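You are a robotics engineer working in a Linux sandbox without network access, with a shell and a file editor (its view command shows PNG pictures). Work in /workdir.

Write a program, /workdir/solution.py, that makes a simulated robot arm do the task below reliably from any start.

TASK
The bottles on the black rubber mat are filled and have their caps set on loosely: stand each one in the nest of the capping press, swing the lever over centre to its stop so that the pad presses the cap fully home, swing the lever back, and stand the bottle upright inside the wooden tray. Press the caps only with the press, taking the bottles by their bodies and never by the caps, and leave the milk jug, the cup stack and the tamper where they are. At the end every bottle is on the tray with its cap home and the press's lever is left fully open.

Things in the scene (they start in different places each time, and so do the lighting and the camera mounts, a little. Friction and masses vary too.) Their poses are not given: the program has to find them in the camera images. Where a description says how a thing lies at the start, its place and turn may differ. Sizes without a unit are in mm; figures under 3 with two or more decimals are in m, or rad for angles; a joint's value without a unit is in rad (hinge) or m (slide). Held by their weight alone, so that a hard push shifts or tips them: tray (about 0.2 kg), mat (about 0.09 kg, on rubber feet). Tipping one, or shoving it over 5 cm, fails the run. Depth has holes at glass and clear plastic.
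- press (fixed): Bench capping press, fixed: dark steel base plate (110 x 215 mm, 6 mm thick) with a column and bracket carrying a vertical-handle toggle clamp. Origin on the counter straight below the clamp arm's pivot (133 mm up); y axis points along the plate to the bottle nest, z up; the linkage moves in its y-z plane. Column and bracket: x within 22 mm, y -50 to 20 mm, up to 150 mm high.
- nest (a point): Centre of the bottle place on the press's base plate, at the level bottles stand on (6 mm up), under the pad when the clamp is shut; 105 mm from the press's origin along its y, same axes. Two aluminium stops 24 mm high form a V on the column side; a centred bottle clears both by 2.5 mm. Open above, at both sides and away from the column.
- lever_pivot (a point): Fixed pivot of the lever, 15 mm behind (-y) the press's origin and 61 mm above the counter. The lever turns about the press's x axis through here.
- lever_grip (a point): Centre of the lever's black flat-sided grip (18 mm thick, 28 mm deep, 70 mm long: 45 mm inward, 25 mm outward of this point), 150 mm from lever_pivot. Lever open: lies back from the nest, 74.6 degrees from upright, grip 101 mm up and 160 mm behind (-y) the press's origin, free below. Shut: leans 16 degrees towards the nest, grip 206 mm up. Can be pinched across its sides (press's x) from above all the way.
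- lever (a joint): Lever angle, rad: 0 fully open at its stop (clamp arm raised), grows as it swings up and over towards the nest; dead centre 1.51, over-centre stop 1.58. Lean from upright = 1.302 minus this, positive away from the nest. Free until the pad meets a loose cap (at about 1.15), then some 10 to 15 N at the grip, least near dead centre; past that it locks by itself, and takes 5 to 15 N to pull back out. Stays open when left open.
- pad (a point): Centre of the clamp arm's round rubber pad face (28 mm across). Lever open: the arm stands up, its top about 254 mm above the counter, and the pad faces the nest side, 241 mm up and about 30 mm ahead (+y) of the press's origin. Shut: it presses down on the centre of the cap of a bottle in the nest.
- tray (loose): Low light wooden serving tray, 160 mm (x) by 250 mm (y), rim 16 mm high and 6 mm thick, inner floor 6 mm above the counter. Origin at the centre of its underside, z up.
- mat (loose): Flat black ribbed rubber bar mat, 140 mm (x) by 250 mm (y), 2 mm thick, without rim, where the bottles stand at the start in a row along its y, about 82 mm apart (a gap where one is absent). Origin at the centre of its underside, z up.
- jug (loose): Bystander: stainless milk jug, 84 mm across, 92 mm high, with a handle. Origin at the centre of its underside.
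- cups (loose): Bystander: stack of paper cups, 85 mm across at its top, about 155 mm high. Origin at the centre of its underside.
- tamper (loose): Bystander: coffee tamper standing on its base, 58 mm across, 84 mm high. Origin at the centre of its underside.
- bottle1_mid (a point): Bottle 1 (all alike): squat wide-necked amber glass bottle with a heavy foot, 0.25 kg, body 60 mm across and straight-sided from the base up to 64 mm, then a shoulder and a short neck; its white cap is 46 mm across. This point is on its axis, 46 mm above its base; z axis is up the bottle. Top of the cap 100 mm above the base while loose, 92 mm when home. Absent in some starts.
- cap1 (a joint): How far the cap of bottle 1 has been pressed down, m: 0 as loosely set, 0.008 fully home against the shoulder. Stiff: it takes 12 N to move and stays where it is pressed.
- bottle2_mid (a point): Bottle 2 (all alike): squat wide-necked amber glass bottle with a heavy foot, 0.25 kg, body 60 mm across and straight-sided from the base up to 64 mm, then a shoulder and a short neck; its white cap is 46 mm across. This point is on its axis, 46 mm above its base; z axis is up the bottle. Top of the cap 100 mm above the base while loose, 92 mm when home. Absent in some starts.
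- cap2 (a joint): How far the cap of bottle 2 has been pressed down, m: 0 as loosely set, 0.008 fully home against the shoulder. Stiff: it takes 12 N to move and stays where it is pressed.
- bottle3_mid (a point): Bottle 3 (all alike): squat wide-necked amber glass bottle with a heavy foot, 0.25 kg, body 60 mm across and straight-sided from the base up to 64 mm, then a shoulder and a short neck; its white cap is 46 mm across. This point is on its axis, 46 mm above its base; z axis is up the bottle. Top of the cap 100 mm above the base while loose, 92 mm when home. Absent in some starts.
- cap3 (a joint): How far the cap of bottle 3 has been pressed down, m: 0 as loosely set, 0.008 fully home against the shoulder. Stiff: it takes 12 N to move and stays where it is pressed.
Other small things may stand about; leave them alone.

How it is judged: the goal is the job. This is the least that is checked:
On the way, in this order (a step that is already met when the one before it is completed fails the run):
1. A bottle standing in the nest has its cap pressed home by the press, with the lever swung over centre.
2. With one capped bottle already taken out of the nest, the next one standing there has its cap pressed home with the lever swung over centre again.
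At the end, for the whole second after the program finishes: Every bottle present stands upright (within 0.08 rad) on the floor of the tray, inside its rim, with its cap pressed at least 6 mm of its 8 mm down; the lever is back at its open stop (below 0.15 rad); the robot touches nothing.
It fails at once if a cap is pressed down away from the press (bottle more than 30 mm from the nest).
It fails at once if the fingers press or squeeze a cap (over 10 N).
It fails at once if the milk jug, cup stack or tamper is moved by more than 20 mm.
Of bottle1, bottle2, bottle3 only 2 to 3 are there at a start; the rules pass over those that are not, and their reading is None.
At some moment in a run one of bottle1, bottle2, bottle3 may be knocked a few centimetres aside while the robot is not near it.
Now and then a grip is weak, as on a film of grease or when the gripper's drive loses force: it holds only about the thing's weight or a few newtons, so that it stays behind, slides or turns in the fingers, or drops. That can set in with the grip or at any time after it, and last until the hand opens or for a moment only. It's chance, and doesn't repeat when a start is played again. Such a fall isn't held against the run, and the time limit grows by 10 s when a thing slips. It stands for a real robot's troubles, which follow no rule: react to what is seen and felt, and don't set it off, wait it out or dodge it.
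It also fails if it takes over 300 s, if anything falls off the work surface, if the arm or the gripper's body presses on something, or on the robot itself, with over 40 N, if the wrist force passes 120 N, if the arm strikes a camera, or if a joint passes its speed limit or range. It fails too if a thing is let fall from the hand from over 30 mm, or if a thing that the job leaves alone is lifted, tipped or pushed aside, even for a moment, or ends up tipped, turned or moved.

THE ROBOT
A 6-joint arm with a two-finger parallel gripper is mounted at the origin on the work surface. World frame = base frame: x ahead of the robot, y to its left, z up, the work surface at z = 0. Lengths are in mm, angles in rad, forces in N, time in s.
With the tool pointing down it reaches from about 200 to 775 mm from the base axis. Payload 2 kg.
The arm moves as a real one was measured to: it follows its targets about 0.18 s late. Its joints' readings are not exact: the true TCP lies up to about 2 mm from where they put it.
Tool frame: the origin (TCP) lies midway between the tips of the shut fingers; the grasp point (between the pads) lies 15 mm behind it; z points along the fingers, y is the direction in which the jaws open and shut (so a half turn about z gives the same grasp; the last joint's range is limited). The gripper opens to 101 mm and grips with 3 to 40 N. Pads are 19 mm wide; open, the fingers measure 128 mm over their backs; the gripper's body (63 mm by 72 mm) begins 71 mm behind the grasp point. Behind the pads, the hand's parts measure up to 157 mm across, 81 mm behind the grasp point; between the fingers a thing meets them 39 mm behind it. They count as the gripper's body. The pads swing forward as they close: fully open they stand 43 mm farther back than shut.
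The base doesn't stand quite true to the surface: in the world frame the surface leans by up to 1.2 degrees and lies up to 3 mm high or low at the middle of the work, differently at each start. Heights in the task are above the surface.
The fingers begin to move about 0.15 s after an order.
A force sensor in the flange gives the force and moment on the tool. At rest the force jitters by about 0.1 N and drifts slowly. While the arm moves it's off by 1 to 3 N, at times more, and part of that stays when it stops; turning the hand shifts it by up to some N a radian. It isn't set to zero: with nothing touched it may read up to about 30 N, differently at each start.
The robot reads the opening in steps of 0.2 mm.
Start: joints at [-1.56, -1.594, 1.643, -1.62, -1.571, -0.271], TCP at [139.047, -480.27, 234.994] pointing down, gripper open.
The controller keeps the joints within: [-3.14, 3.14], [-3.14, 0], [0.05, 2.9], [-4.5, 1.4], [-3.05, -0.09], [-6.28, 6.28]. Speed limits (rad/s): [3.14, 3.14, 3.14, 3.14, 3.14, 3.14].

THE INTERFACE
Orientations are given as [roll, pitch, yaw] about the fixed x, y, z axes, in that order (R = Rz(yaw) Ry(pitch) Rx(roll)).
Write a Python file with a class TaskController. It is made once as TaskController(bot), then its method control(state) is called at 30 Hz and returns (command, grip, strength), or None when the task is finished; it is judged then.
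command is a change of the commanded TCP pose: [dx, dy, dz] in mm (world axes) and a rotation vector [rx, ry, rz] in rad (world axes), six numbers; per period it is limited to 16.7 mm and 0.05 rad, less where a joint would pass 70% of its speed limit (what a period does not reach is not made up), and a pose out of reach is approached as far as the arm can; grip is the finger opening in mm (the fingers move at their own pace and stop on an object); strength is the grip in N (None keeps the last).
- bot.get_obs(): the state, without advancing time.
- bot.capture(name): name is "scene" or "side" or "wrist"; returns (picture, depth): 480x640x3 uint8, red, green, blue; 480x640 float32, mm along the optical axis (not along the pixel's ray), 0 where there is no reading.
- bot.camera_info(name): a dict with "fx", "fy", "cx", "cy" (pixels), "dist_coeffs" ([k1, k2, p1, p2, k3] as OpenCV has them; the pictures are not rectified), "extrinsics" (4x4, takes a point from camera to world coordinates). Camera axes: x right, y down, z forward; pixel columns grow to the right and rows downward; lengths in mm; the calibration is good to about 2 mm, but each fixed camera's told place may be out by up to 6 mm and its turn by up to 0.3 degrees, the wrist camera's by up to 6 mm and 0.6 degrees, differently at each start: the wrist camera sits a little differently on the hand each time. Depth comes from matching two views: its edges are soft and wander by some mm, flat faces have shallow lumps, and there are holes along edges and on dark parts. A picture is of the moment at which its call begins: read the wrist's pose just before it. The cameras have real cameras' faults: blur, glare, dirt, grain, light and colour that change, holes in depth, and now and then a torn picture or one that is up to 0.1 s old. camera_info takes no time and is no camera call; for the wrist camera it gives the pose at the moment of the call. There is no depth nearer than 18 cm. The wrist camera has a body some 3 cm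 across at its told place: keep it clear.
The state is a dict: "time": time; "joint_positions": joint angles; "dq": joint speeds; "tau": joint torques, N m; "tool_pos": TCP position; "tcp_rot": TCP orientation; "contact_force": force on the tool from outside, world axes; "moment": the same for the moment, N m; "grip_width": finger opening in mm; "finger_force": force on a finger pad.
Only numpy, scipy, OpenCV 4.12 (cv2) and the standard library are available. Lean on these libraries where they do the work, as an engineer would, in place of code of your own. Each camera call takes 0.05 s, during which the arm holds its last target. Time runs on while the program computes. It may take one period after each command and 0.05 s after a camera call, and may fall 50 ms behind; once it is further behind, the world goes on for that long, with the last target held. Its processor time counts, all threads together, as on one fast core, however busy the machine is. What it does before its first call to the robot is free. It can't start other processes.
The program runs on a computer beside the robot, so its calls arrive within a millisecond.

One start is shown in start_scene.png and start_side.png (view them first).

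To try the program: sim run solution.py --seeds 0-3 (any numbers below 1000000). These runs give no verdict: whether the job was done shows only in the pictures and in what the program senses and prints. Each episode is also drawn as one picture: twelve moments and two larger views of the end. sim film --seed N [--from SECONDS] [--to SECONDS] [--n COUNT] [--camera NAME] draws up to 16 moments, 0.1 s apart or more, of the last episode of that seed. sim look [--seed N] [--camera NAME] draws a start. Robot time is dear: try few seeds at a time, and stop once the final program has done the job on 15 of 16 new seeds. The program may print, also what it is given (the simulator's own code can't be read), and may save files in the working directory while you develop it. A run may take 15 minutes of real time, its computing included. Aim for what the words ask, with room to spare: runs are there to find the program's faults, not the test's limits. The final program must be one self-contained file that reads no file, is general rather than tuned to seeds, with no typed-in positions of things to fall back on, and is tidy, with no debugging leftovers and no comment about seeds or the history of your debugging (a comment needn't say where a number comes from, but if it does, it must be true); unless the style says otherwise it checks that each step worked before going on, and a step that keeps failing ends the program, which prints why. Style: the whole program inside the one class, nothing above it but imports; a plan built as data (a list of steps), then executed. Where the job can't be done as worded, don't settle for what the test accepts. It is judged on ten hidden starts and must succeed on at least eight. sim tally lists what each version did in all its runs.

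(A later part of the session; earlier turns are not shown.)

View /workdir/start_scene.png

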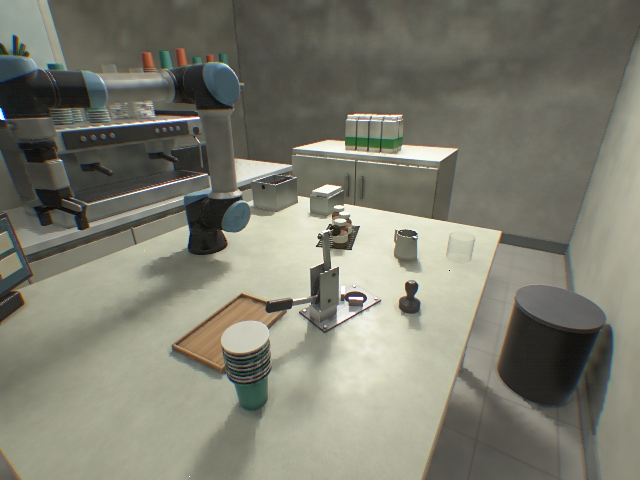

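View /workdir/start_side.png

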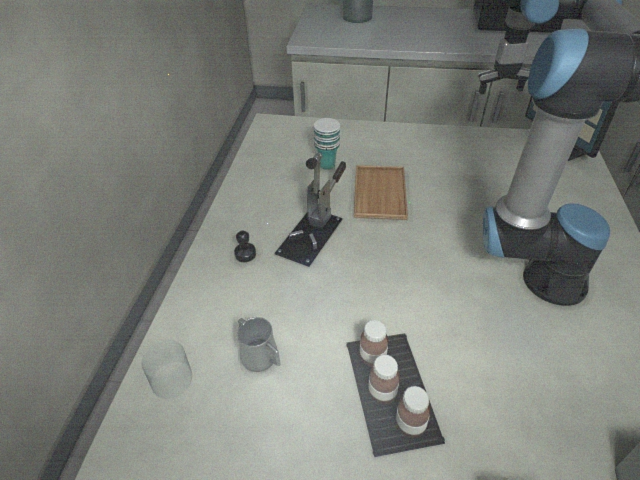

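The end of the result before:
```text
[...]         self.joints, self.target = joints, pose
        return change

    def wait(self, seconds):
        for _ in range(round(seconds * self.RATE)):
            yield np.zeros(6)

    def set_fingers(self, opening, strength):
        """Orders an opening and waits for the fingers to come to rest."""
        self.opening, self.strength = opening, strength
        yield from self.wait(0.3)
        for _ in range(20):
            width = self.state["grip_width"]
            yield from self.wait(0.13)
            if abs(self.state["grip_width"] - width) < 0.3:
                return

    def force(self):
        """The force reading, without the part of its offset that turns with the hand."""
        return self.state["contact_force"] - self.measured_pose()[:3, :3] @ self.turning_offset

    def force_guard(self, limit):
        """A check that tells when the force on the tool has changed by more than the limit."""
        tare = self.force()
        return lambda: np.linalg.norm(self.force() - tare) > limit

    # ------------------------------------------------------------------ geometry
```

```bash
cd /workdir; python3 - <<'E'
from ed import Ed
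e=Ed()
e.rep("if error[inner].std() > 1.2 or np.hypot(*plane[:2]) > 0.45:","if error[inner].std() > 1.2 or np.hypot(*plane[:2]) > 0.45 or not 87 < plane[2] < 113:")
e.rep("""    def fit_cap(self, points, centre):
""","""    def fit_cap(self, points, centre):
        \"\"\"The bottle whose cap the points around centre are, or None if they are not a whole flat disc.\"\"\"
""")
e.rep("""        aside = 138 * links[0][..., :3, 2]
""","""        # Base, upper arm and forearm as capsules, each against the spheres that can come near it.
        aside = 138 * links[0][..., :3, 2]
""")
e.rep("        whole = np.abs(size - self.TRAY_SIZE - 5).max() < 12\n","        whole = np.abs(size - self.TRAY_SIZE - 5).max() < 12    # soft depth edges add a few mm\n")
e.rep("""    def carry_height(self, places):
""","""    def carry_height(self, places):
        \"\"\"Height for a bottle's base that clears the mat, the plate's bolts and the tray's rim where they are near.\"\"\"
""")
e.save()
E
awk 'length>120{print FNR": "$0}' solution.py; md5sum solution.py; time sim run solution.py --seeds 200-203 > o1.txt; grep -v ': done' o1.txt
```

```text
b758b2d86591c2465b1499a821131351  solution.py
seed 200: ran (102.63 s, 3.8 s of it while the program computed)
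  peaks (forces smoothed over 0.04 s; joint_speed as a share of its limit): {'wrist_N': 29.66, 'joint_speed': 0.51}
  printed:
    101.3 s  a bottle stands at (31, 49) in the tray, 91.4 mm tall
    101.3 s  a bottle stands at (-28, -75) in the tray, 91.3 mm tall
    101.3 s  all 2 bottles are capped and stand in the tray
seed 201: ran (106.2 s, 3.82 s of it while the program computed)
  peaks (forces smoothed over 0.04 s; joint_speed as a share of its limit): {'wrist_N': 33.12, 'joint_speed': 0.51}
  printed:
    104.8 s  a bottle stands at (29, 74) in the tray, 92.1 mm tall
    104.8 s  a bottle stands at (-27, -75) in the tray, 92.2 mm tall
    104.8 s  all 2 bottles are capped and stand in the tray
seed 202: ran (146.44 s, 4.39 s of it while the program computed)
  peaks (forces smoothed over 0.04 s; joint_speed as a share of its limit): {'wrist_N': 32.22, 'joint_speed': 0.51}
  printed:
     45.6 s  a bottle is found 17 mm from where it was left
     46.6 s  a bottle is found 1 mm from where it was left
    145.1 s  a bottle stands at (-27, -72) in the tray, 91.2 mm tall
    145.1 s  a bottle stands at (31, 2) in the tray, 91.2 mm tall
    145.1 s  a bottle stands at (-31, 76) in the tray, 90.9 mm tall
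    145.1 s  all 3 bottles are capped and stand in the tray
seed 203: ran (151.27 s, 4.83 s of it while the program computed)
  peaks (forces smoothed over 0.04 s; joint_speed as a share of its limit): {'wrist_N': 34.0, 'joint_speed': 0.52}
  printed:
     64.9 s  a bottle is found 1 mm from where it was left
    149.9 s  a bottle stands at (30, -75) in the tray, 91.8 mm tall
    149.9 s  a bottle stands at (30, 71) in the tray, 91.8 mm tall
    149.9 s  a bottle stands at (-29, -1) in the tray, 91.9 mm tall
    149.9 s  all 3 bottles are capped and stand in the tray
seed 200 drawn, picture: /workdir/pics/film_24_200.png
seed 201 drawn, picture: /workdir/pics/film_24_201.png
seed 202 drawn, picture: /workdir/pics/film_24_202.png
seed 203 drawn, picture: /workdir/pics/film_24_203.png
4 run

real	5m25.744s
user	0m0.052s
sys	0m0.016s
```

```bash
cd /workdir; cat > mont.py <<'E'
import cv2,sys,glob,os,numpy as np
rows=[]
for s in sys.argv[1:]:
    im=cv2.imread(max(glob.glob(f'pics/film_*_{s}.png'),key=os.path.getmtime))
    a=np.vstack([im[:225,:300],im[450:675,900:]]);r=np.hstack([a,im[675:1125]]);cv2.putText(r,s,(320,50),0,1,(0,0,255),2);rows.append(r)
cv2.imwrite('m.png',np.vstack(rows))
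E
python3 mont.py 200 201 202 203; cp m.png m1.png; sim run solution.py --seeds 204-207 > o2.txt; grep -v ': done' o2.txt;  python3 mont.py 204 205 206 207
```

View /workdir/m1.png

View /workdir/m.png

```text
seed 204: ran (147.53 s, 5.1 s of it while the program computed)
  peaks (forces smoothed over 0.04 s; joint_speed as a share of its limit): {'wrist_N': 37.17, 'joint_speed': 0.52}
  printed:
    146.2 s  a bottle stands at (29, 74) in the tray, 91.9 mm tall
    146.2 s  a bottle stands at (30, -73) in the tray, 92.1 mm tall
    146.2 s  a bottle stands at (-29, -1) in the tray, 92.1 mm tall
    146.2 s  all 3 bottles are capped and stand in the tray
seed 205: ran (155.94 s, 5.38 s of it while the program computed)
  peaks (forces smoothed over 0.04 s; joint_speed as a share of its limit): {'wrist_N': 31.91, 'joint_speed': 0.52}
  printed:
    141.0 s  stand bottle 3 in the tray: failed, the bottle slipped or met something
    154.6 s  a bottle stands at (-30, 73) in the tray, 91.9 mm tall
    154.6 s  a bottle stands at (-30, -72) in the tray, 91.7 mm tall
    154.6 s  a bottle stands at (29, -1) in the tray, 91.8 mm tall
    154.6 s  all 3 bottles are capped and stand in the tray
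seed 206: ran (161.8 s, 5.3 s of it while the program computed)
  peaks (forces smoothed over 0.04 s; joint_speed as a share of its limit): {'wrist_N': 31.04, 'joint_speed': 0.51}
  printed:
     81.7 s  a bottle is found 21 mm from where it was left
     81.7 s  shut the lever on bottle 2: failed, the bottle seems to have left the nest
    160.4 s  a bottle stands at (-30, 73) in the tray, 91.6 mm tall
    160.4 s  a bottle stands at (-29, -74) in the tray, 91.5 mm tall
    160.4 s  a bottle stands at (29, 0) in the tray, 91.5 mm tall
    160.4 s  all 3 bottles are capped and stand in the tray
seed 207: ran (111.06 s, 3.64 s of it while the program computed)
  peaks (forces smoothed over 0.04 s; joint_speed as a share of its limit): {'wrist_N': 31.87, 'joint_speed': 0.52}
  printed:
     65.1 s  a bottle is found 46 mm from where it was left
    109.7 s  a bottle stands at (5, 37) in the tray, 91.6 mm tall
    109.7 s  a bottle stands at (-29, -75) in the tray, 91.6 mm tall
    109.7 s  all 2 bottles are capped and stand in the tray
seed 204 drawn, picture: /workdir/pics/film_28_204.png
seed 205 drawn, picture: /workdir/pics/film_28_205.png
seed 206 drawn, picture: /workdir/pics/film_28_206.png
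seed 207 drawn, picture: /workdir/pics/film_28_207.png
4 run
```

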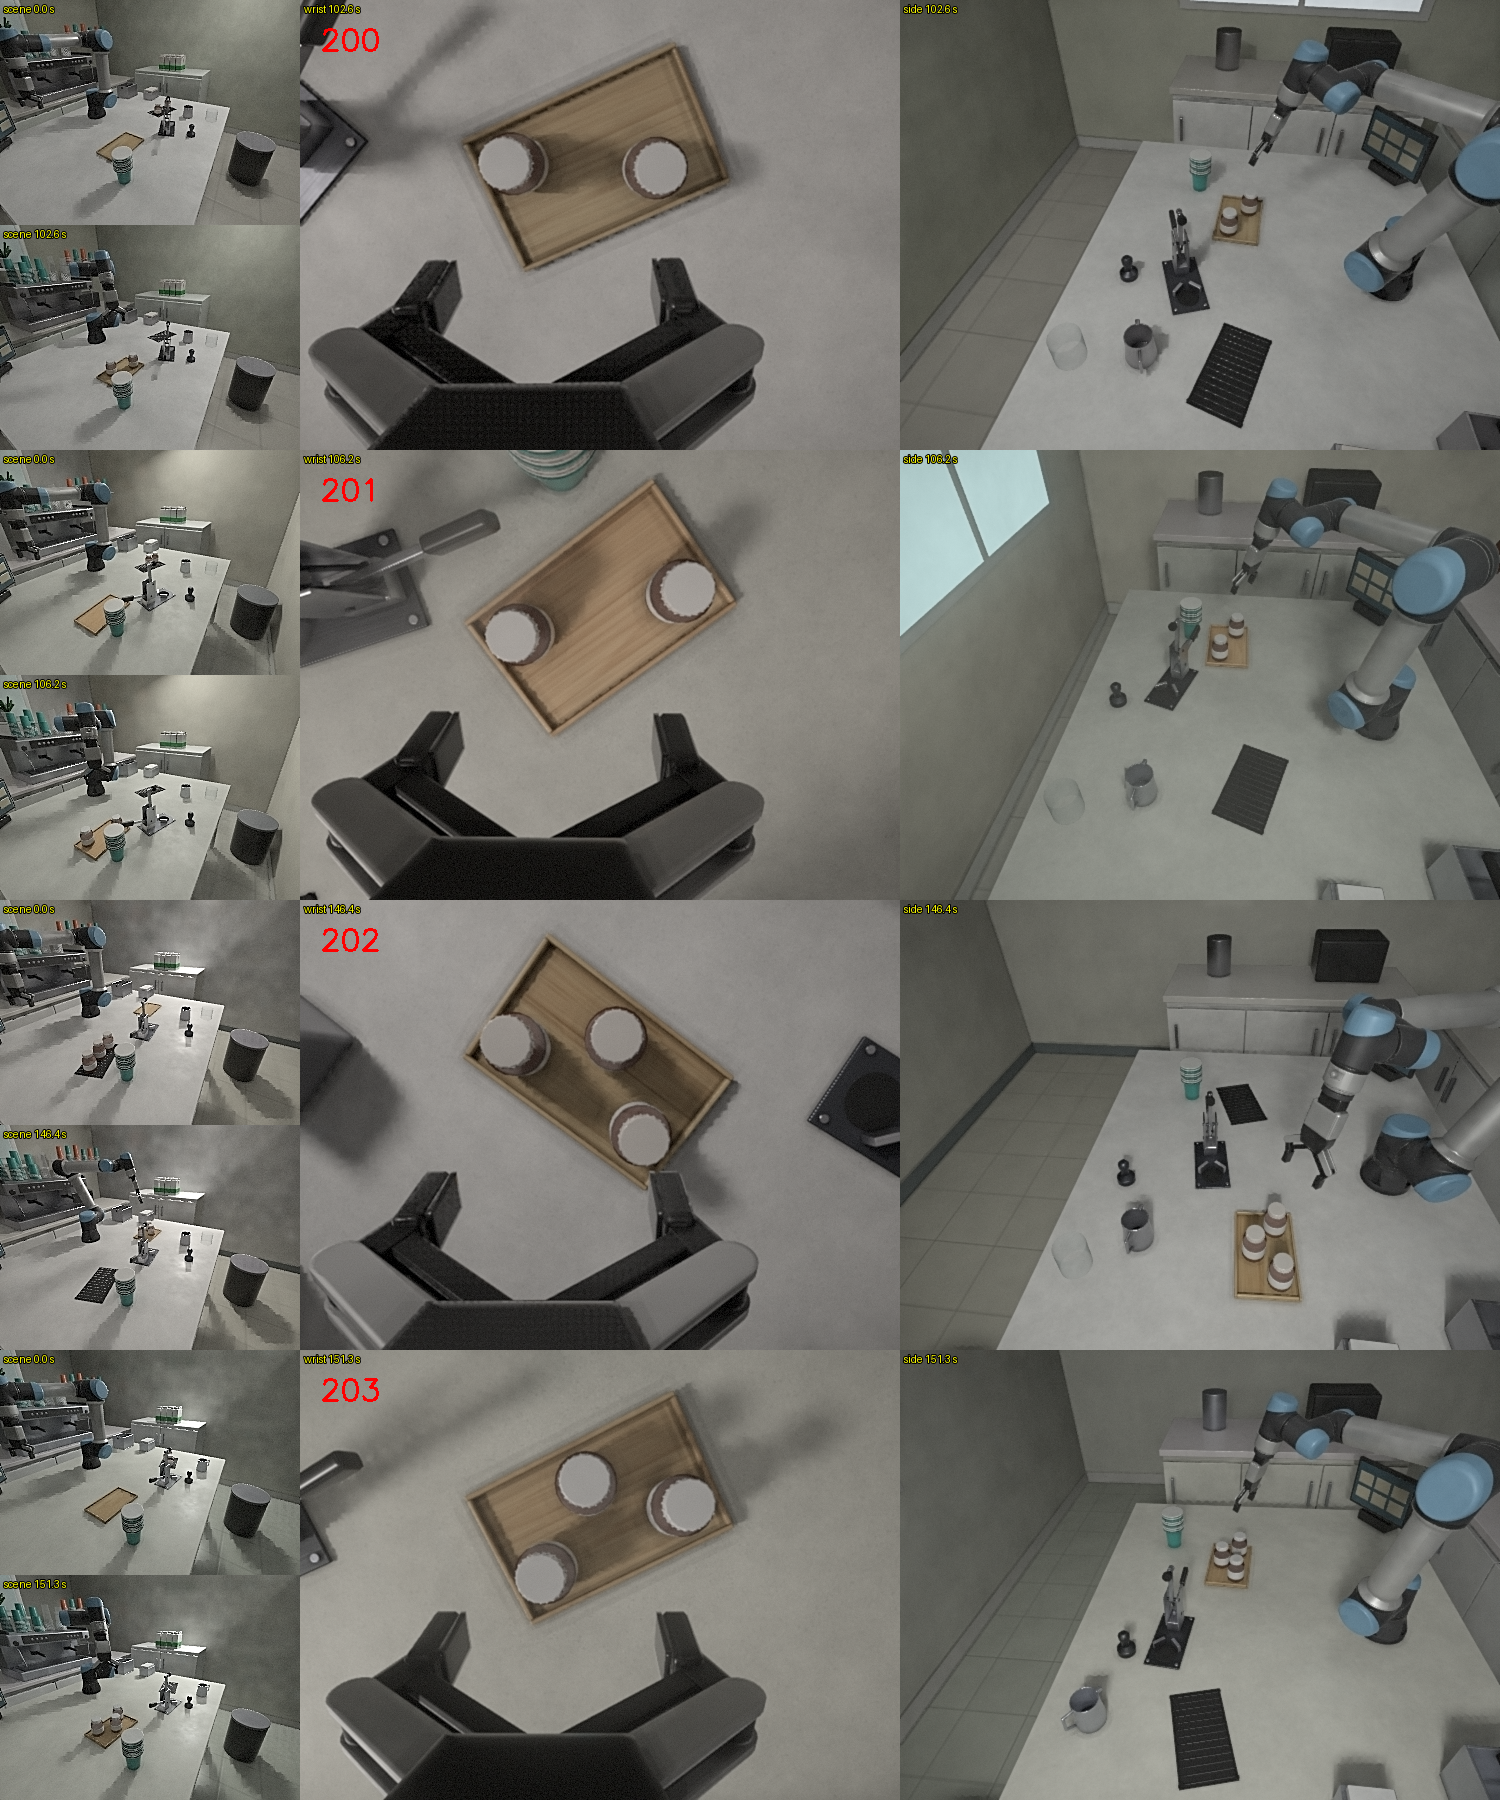

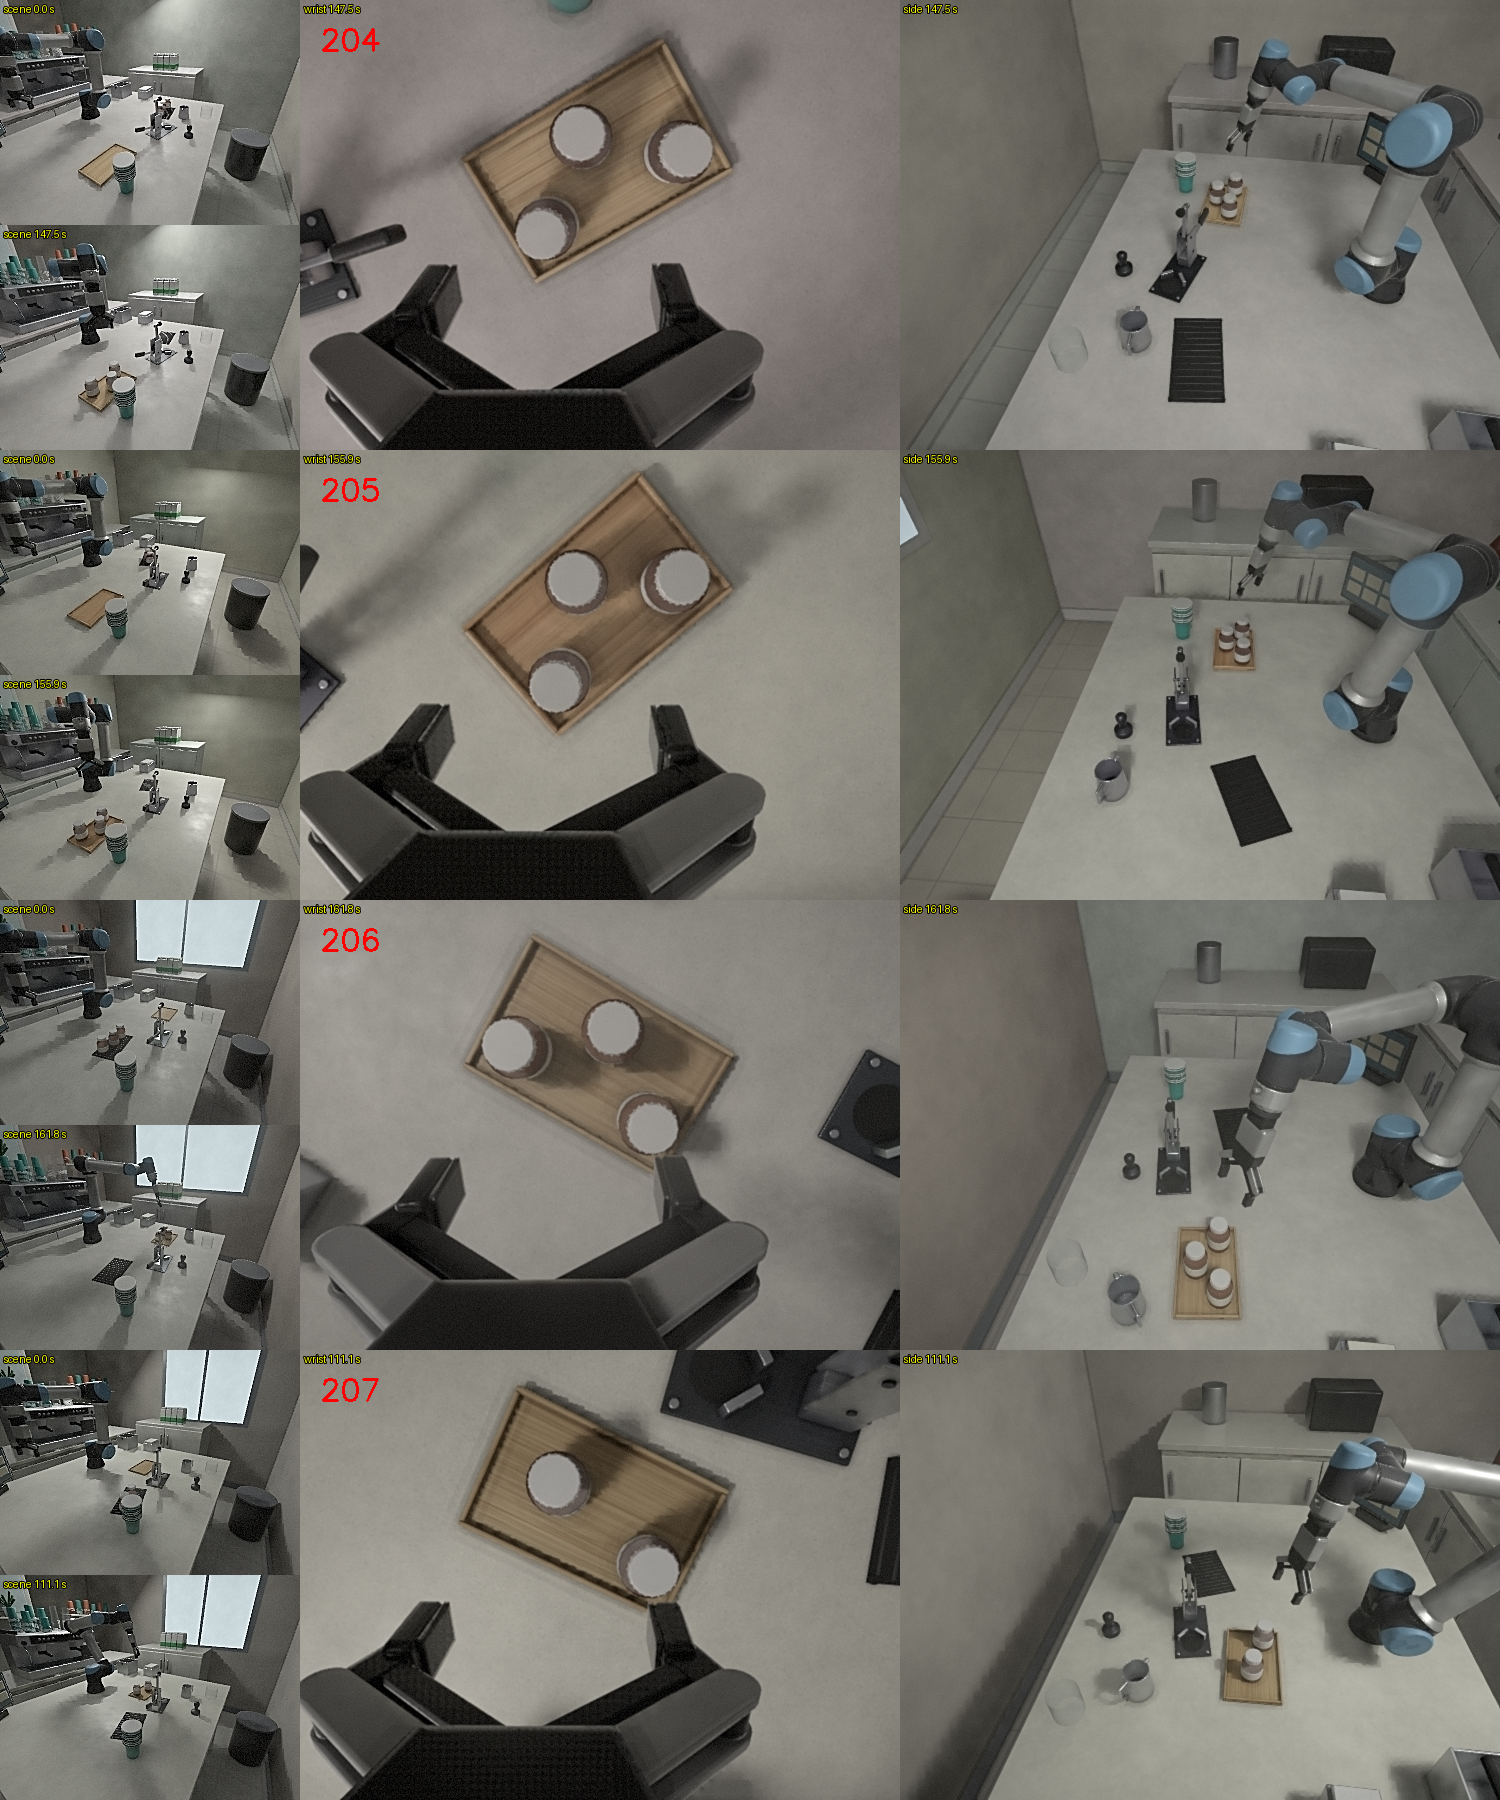

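```bash
cd /workdir; sim run solution.py --seeds 208-211 > o3.txt; grep -v ': done' o3.txt;  python3 mont.py 208 209 210 211; cp m.png m1.png; sim run solution.py --seeds 212-215 > o4.txt; grep -v ': done' o4.txt;  python3 mont.py 212 213 214 215
```

View /workdir/m1.png

View /workdir/m.png

```text
seed 208: ran (146.49 s, 4.78 s of it while the program computed)
  peaks (forces smoothed over 0.04 s; joint_speed as a share of its limit): {'wrist_N': 34.22, 'joint_speed': 0.51}
  printed:
     46.6 s  a bottle is found 68 mm from where it was left
    145.1 s  a bottle stands at (27, -0) in the tray, 92.0 mm tall
    145.1 s  a bottle stands at (-32, 72) in the tray, 92.0 mm tall
    145.1 s  a bottle stands at (-31, -74) in the tray, 91.7 mm tall
    145.1 s  all 3 bottles are capped and stand in the tray
seed 209: ran (149.26 s, 5.42 s of it while the program computed)
  peaks (forces smoothed over 0.04 s; joint_speed as a share of its limit): {'wrist_N': 35.43, 'joint_speed': 0.52}
  printed:
    147.9 s  a bottle stands at (-30, -72) in the tray, 91.6 mm tall
    147.9 s  a bottle stands at (29, 1) in the tray, 91.6 mm tall
    147.9 s  a bottle stands at (-30, 73) in the tray, 91.5 mm tall
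    147.9 s  all 3 bottles are capped and stand in the tray
seed 210: ran (145.72 s, 4.72 s of it while the program computed)
  peaks (forces smoothed over 0.04 s; joint_speed as a share of its limit): {'wrist_N': 33.36, 'joint_speed': 0.51}
  printed:
     47.4 s  a bottle is found 70 mm from where it was left
    144.4 s  a bottle stands at (28, 74) in the tray, 91.8 mm tall
    144.4 s  a bottle stands at (-31, 1) in the tray, 92.0 mm tall
    144.4 s  a bottle stands at (28, -73) in the tray, 91.9 mm tall
    144.4 s  all 3 bottles are capped and stand in the tray
seed 211: ran (164.37 s, 4.99 s of it while the program computed)
  peaks (forces smoothed over 0.04 s; joint_speed as a share of its limit): {'wrist_N': 31.66, 'joint_speed': 0.52}
  printed:
     51.0 s  a bottle is found 35 mm from where it was left
     75.5 s  stand bottle 2 in the nest: failed, the bottle slipped or met something
    163.0 s  a bottle stands at (-31, -77) in the tray, 91.7 mm tall
    163.0 s  a bottle stands at (-30, 71) in the tray, 91.5 mm tall
    163.0 s  a bottle stands at (28, -3) in the tray, 91.5 mm tall
    163.0 s  all 3 bottles are capped and stand in the tray
seed 208 drawn, picture: /workdir/pics/film_32_208.png
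seed 209 drawn, picture: /workdir/pics/film_32_209.png
seed 210 drawn, picture: /workdir/pics/film_32_210.png
seed 211 drawn, picture: /workdir/pics/film_32_211.png
4 run
seed 212: ran (106.37 s, 4.14 s of it while the program computed)
  peaks (forces smoothed over 0.04 s; joint_speed as a share of its limit): {'wrist_N': 28.93, 'joint_speed': 0.51}
  printed:
    105.0 s  a bottle stands at (-30, -74) in the tray, 91.2 mm tall
    105.0 s  a bottle stands at (29, 72) in the tray, 90.7 mm tall
    105.0 s  all 2 bottles are capped and stand in the tray
seed 213: ran (153.62 s, 5.8 s of it while the program computed)
  peaks (forces smoothed over 0.04 s; joint_speed as a share of its limit): {'wrist_N': 31.39, 'joint_speed': 0.51}
  printed:
     95.3 s  stand bottle 2 in the tray: failed, the bottle slipped or met something
    152.3 s  a bottle stands at (29, 1) in the tray, 91.7 mm tall
    152.3 s  a bottle stands at (-30, -73) in the tray, 91.6 mm tall
    152.3 s  a bottle stands at (-31, 74) in the tray, 91.7 mm tall
    152.3 s  all 3 bottles are capped and stand in the tray
seed 214: ran (148.91 s, 4.56 s of it while the program computed)
  peaks (forces smoothed over 0.04 s; joint_speed as a share of its limit): {'wrist_N': 31.36, 'joint_speed': 0.51}
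  printed:
    147.6 s  a bottle stands at (-27, 0) in the tray, 91.0 mm tall
    147.6 s  a bottle stands at (32, 74) in the tray, 91.4 mm tall
    147.6 s  a bottle stands at (31, -72) in the tray, 91.1 mm tall
    147.6 s  all 3 bottles are capped and stand in the tray
seed 215: ran (155.14 s, 5.72 s of it while the program computed)
  peaks (forces smoothed over 0.04 s; joint_speed as a share of its limit): {'wrist_N': 28.56, 'joint_speed': 0.52}
  printed:
     66.6 s  a bottle is found 46 mm from where it was left
    153.8 s  a bottle stands at (-29, -75) in the tray, 91.3 mm tall
    153.8 s  a bottle stands at (30, 73) in the tray, 91.3 mm tall
    153.8 s  a bottle stands at (-42, 44) in the tray, 91.4 mm tall
    153.8 s  all 3 bottles are capped and stand in the tray
seed 212 drawn, picture: /workdir/pics/film_36_212.png
seed 213 drawn, picture: /workdir/pics/film_36_213.png
seed 214 drawn, picture: /workdir/pics/film_36_214.png
seed 215 drawn, picture: /workdir/pics/film_36_215.png
4 run
```

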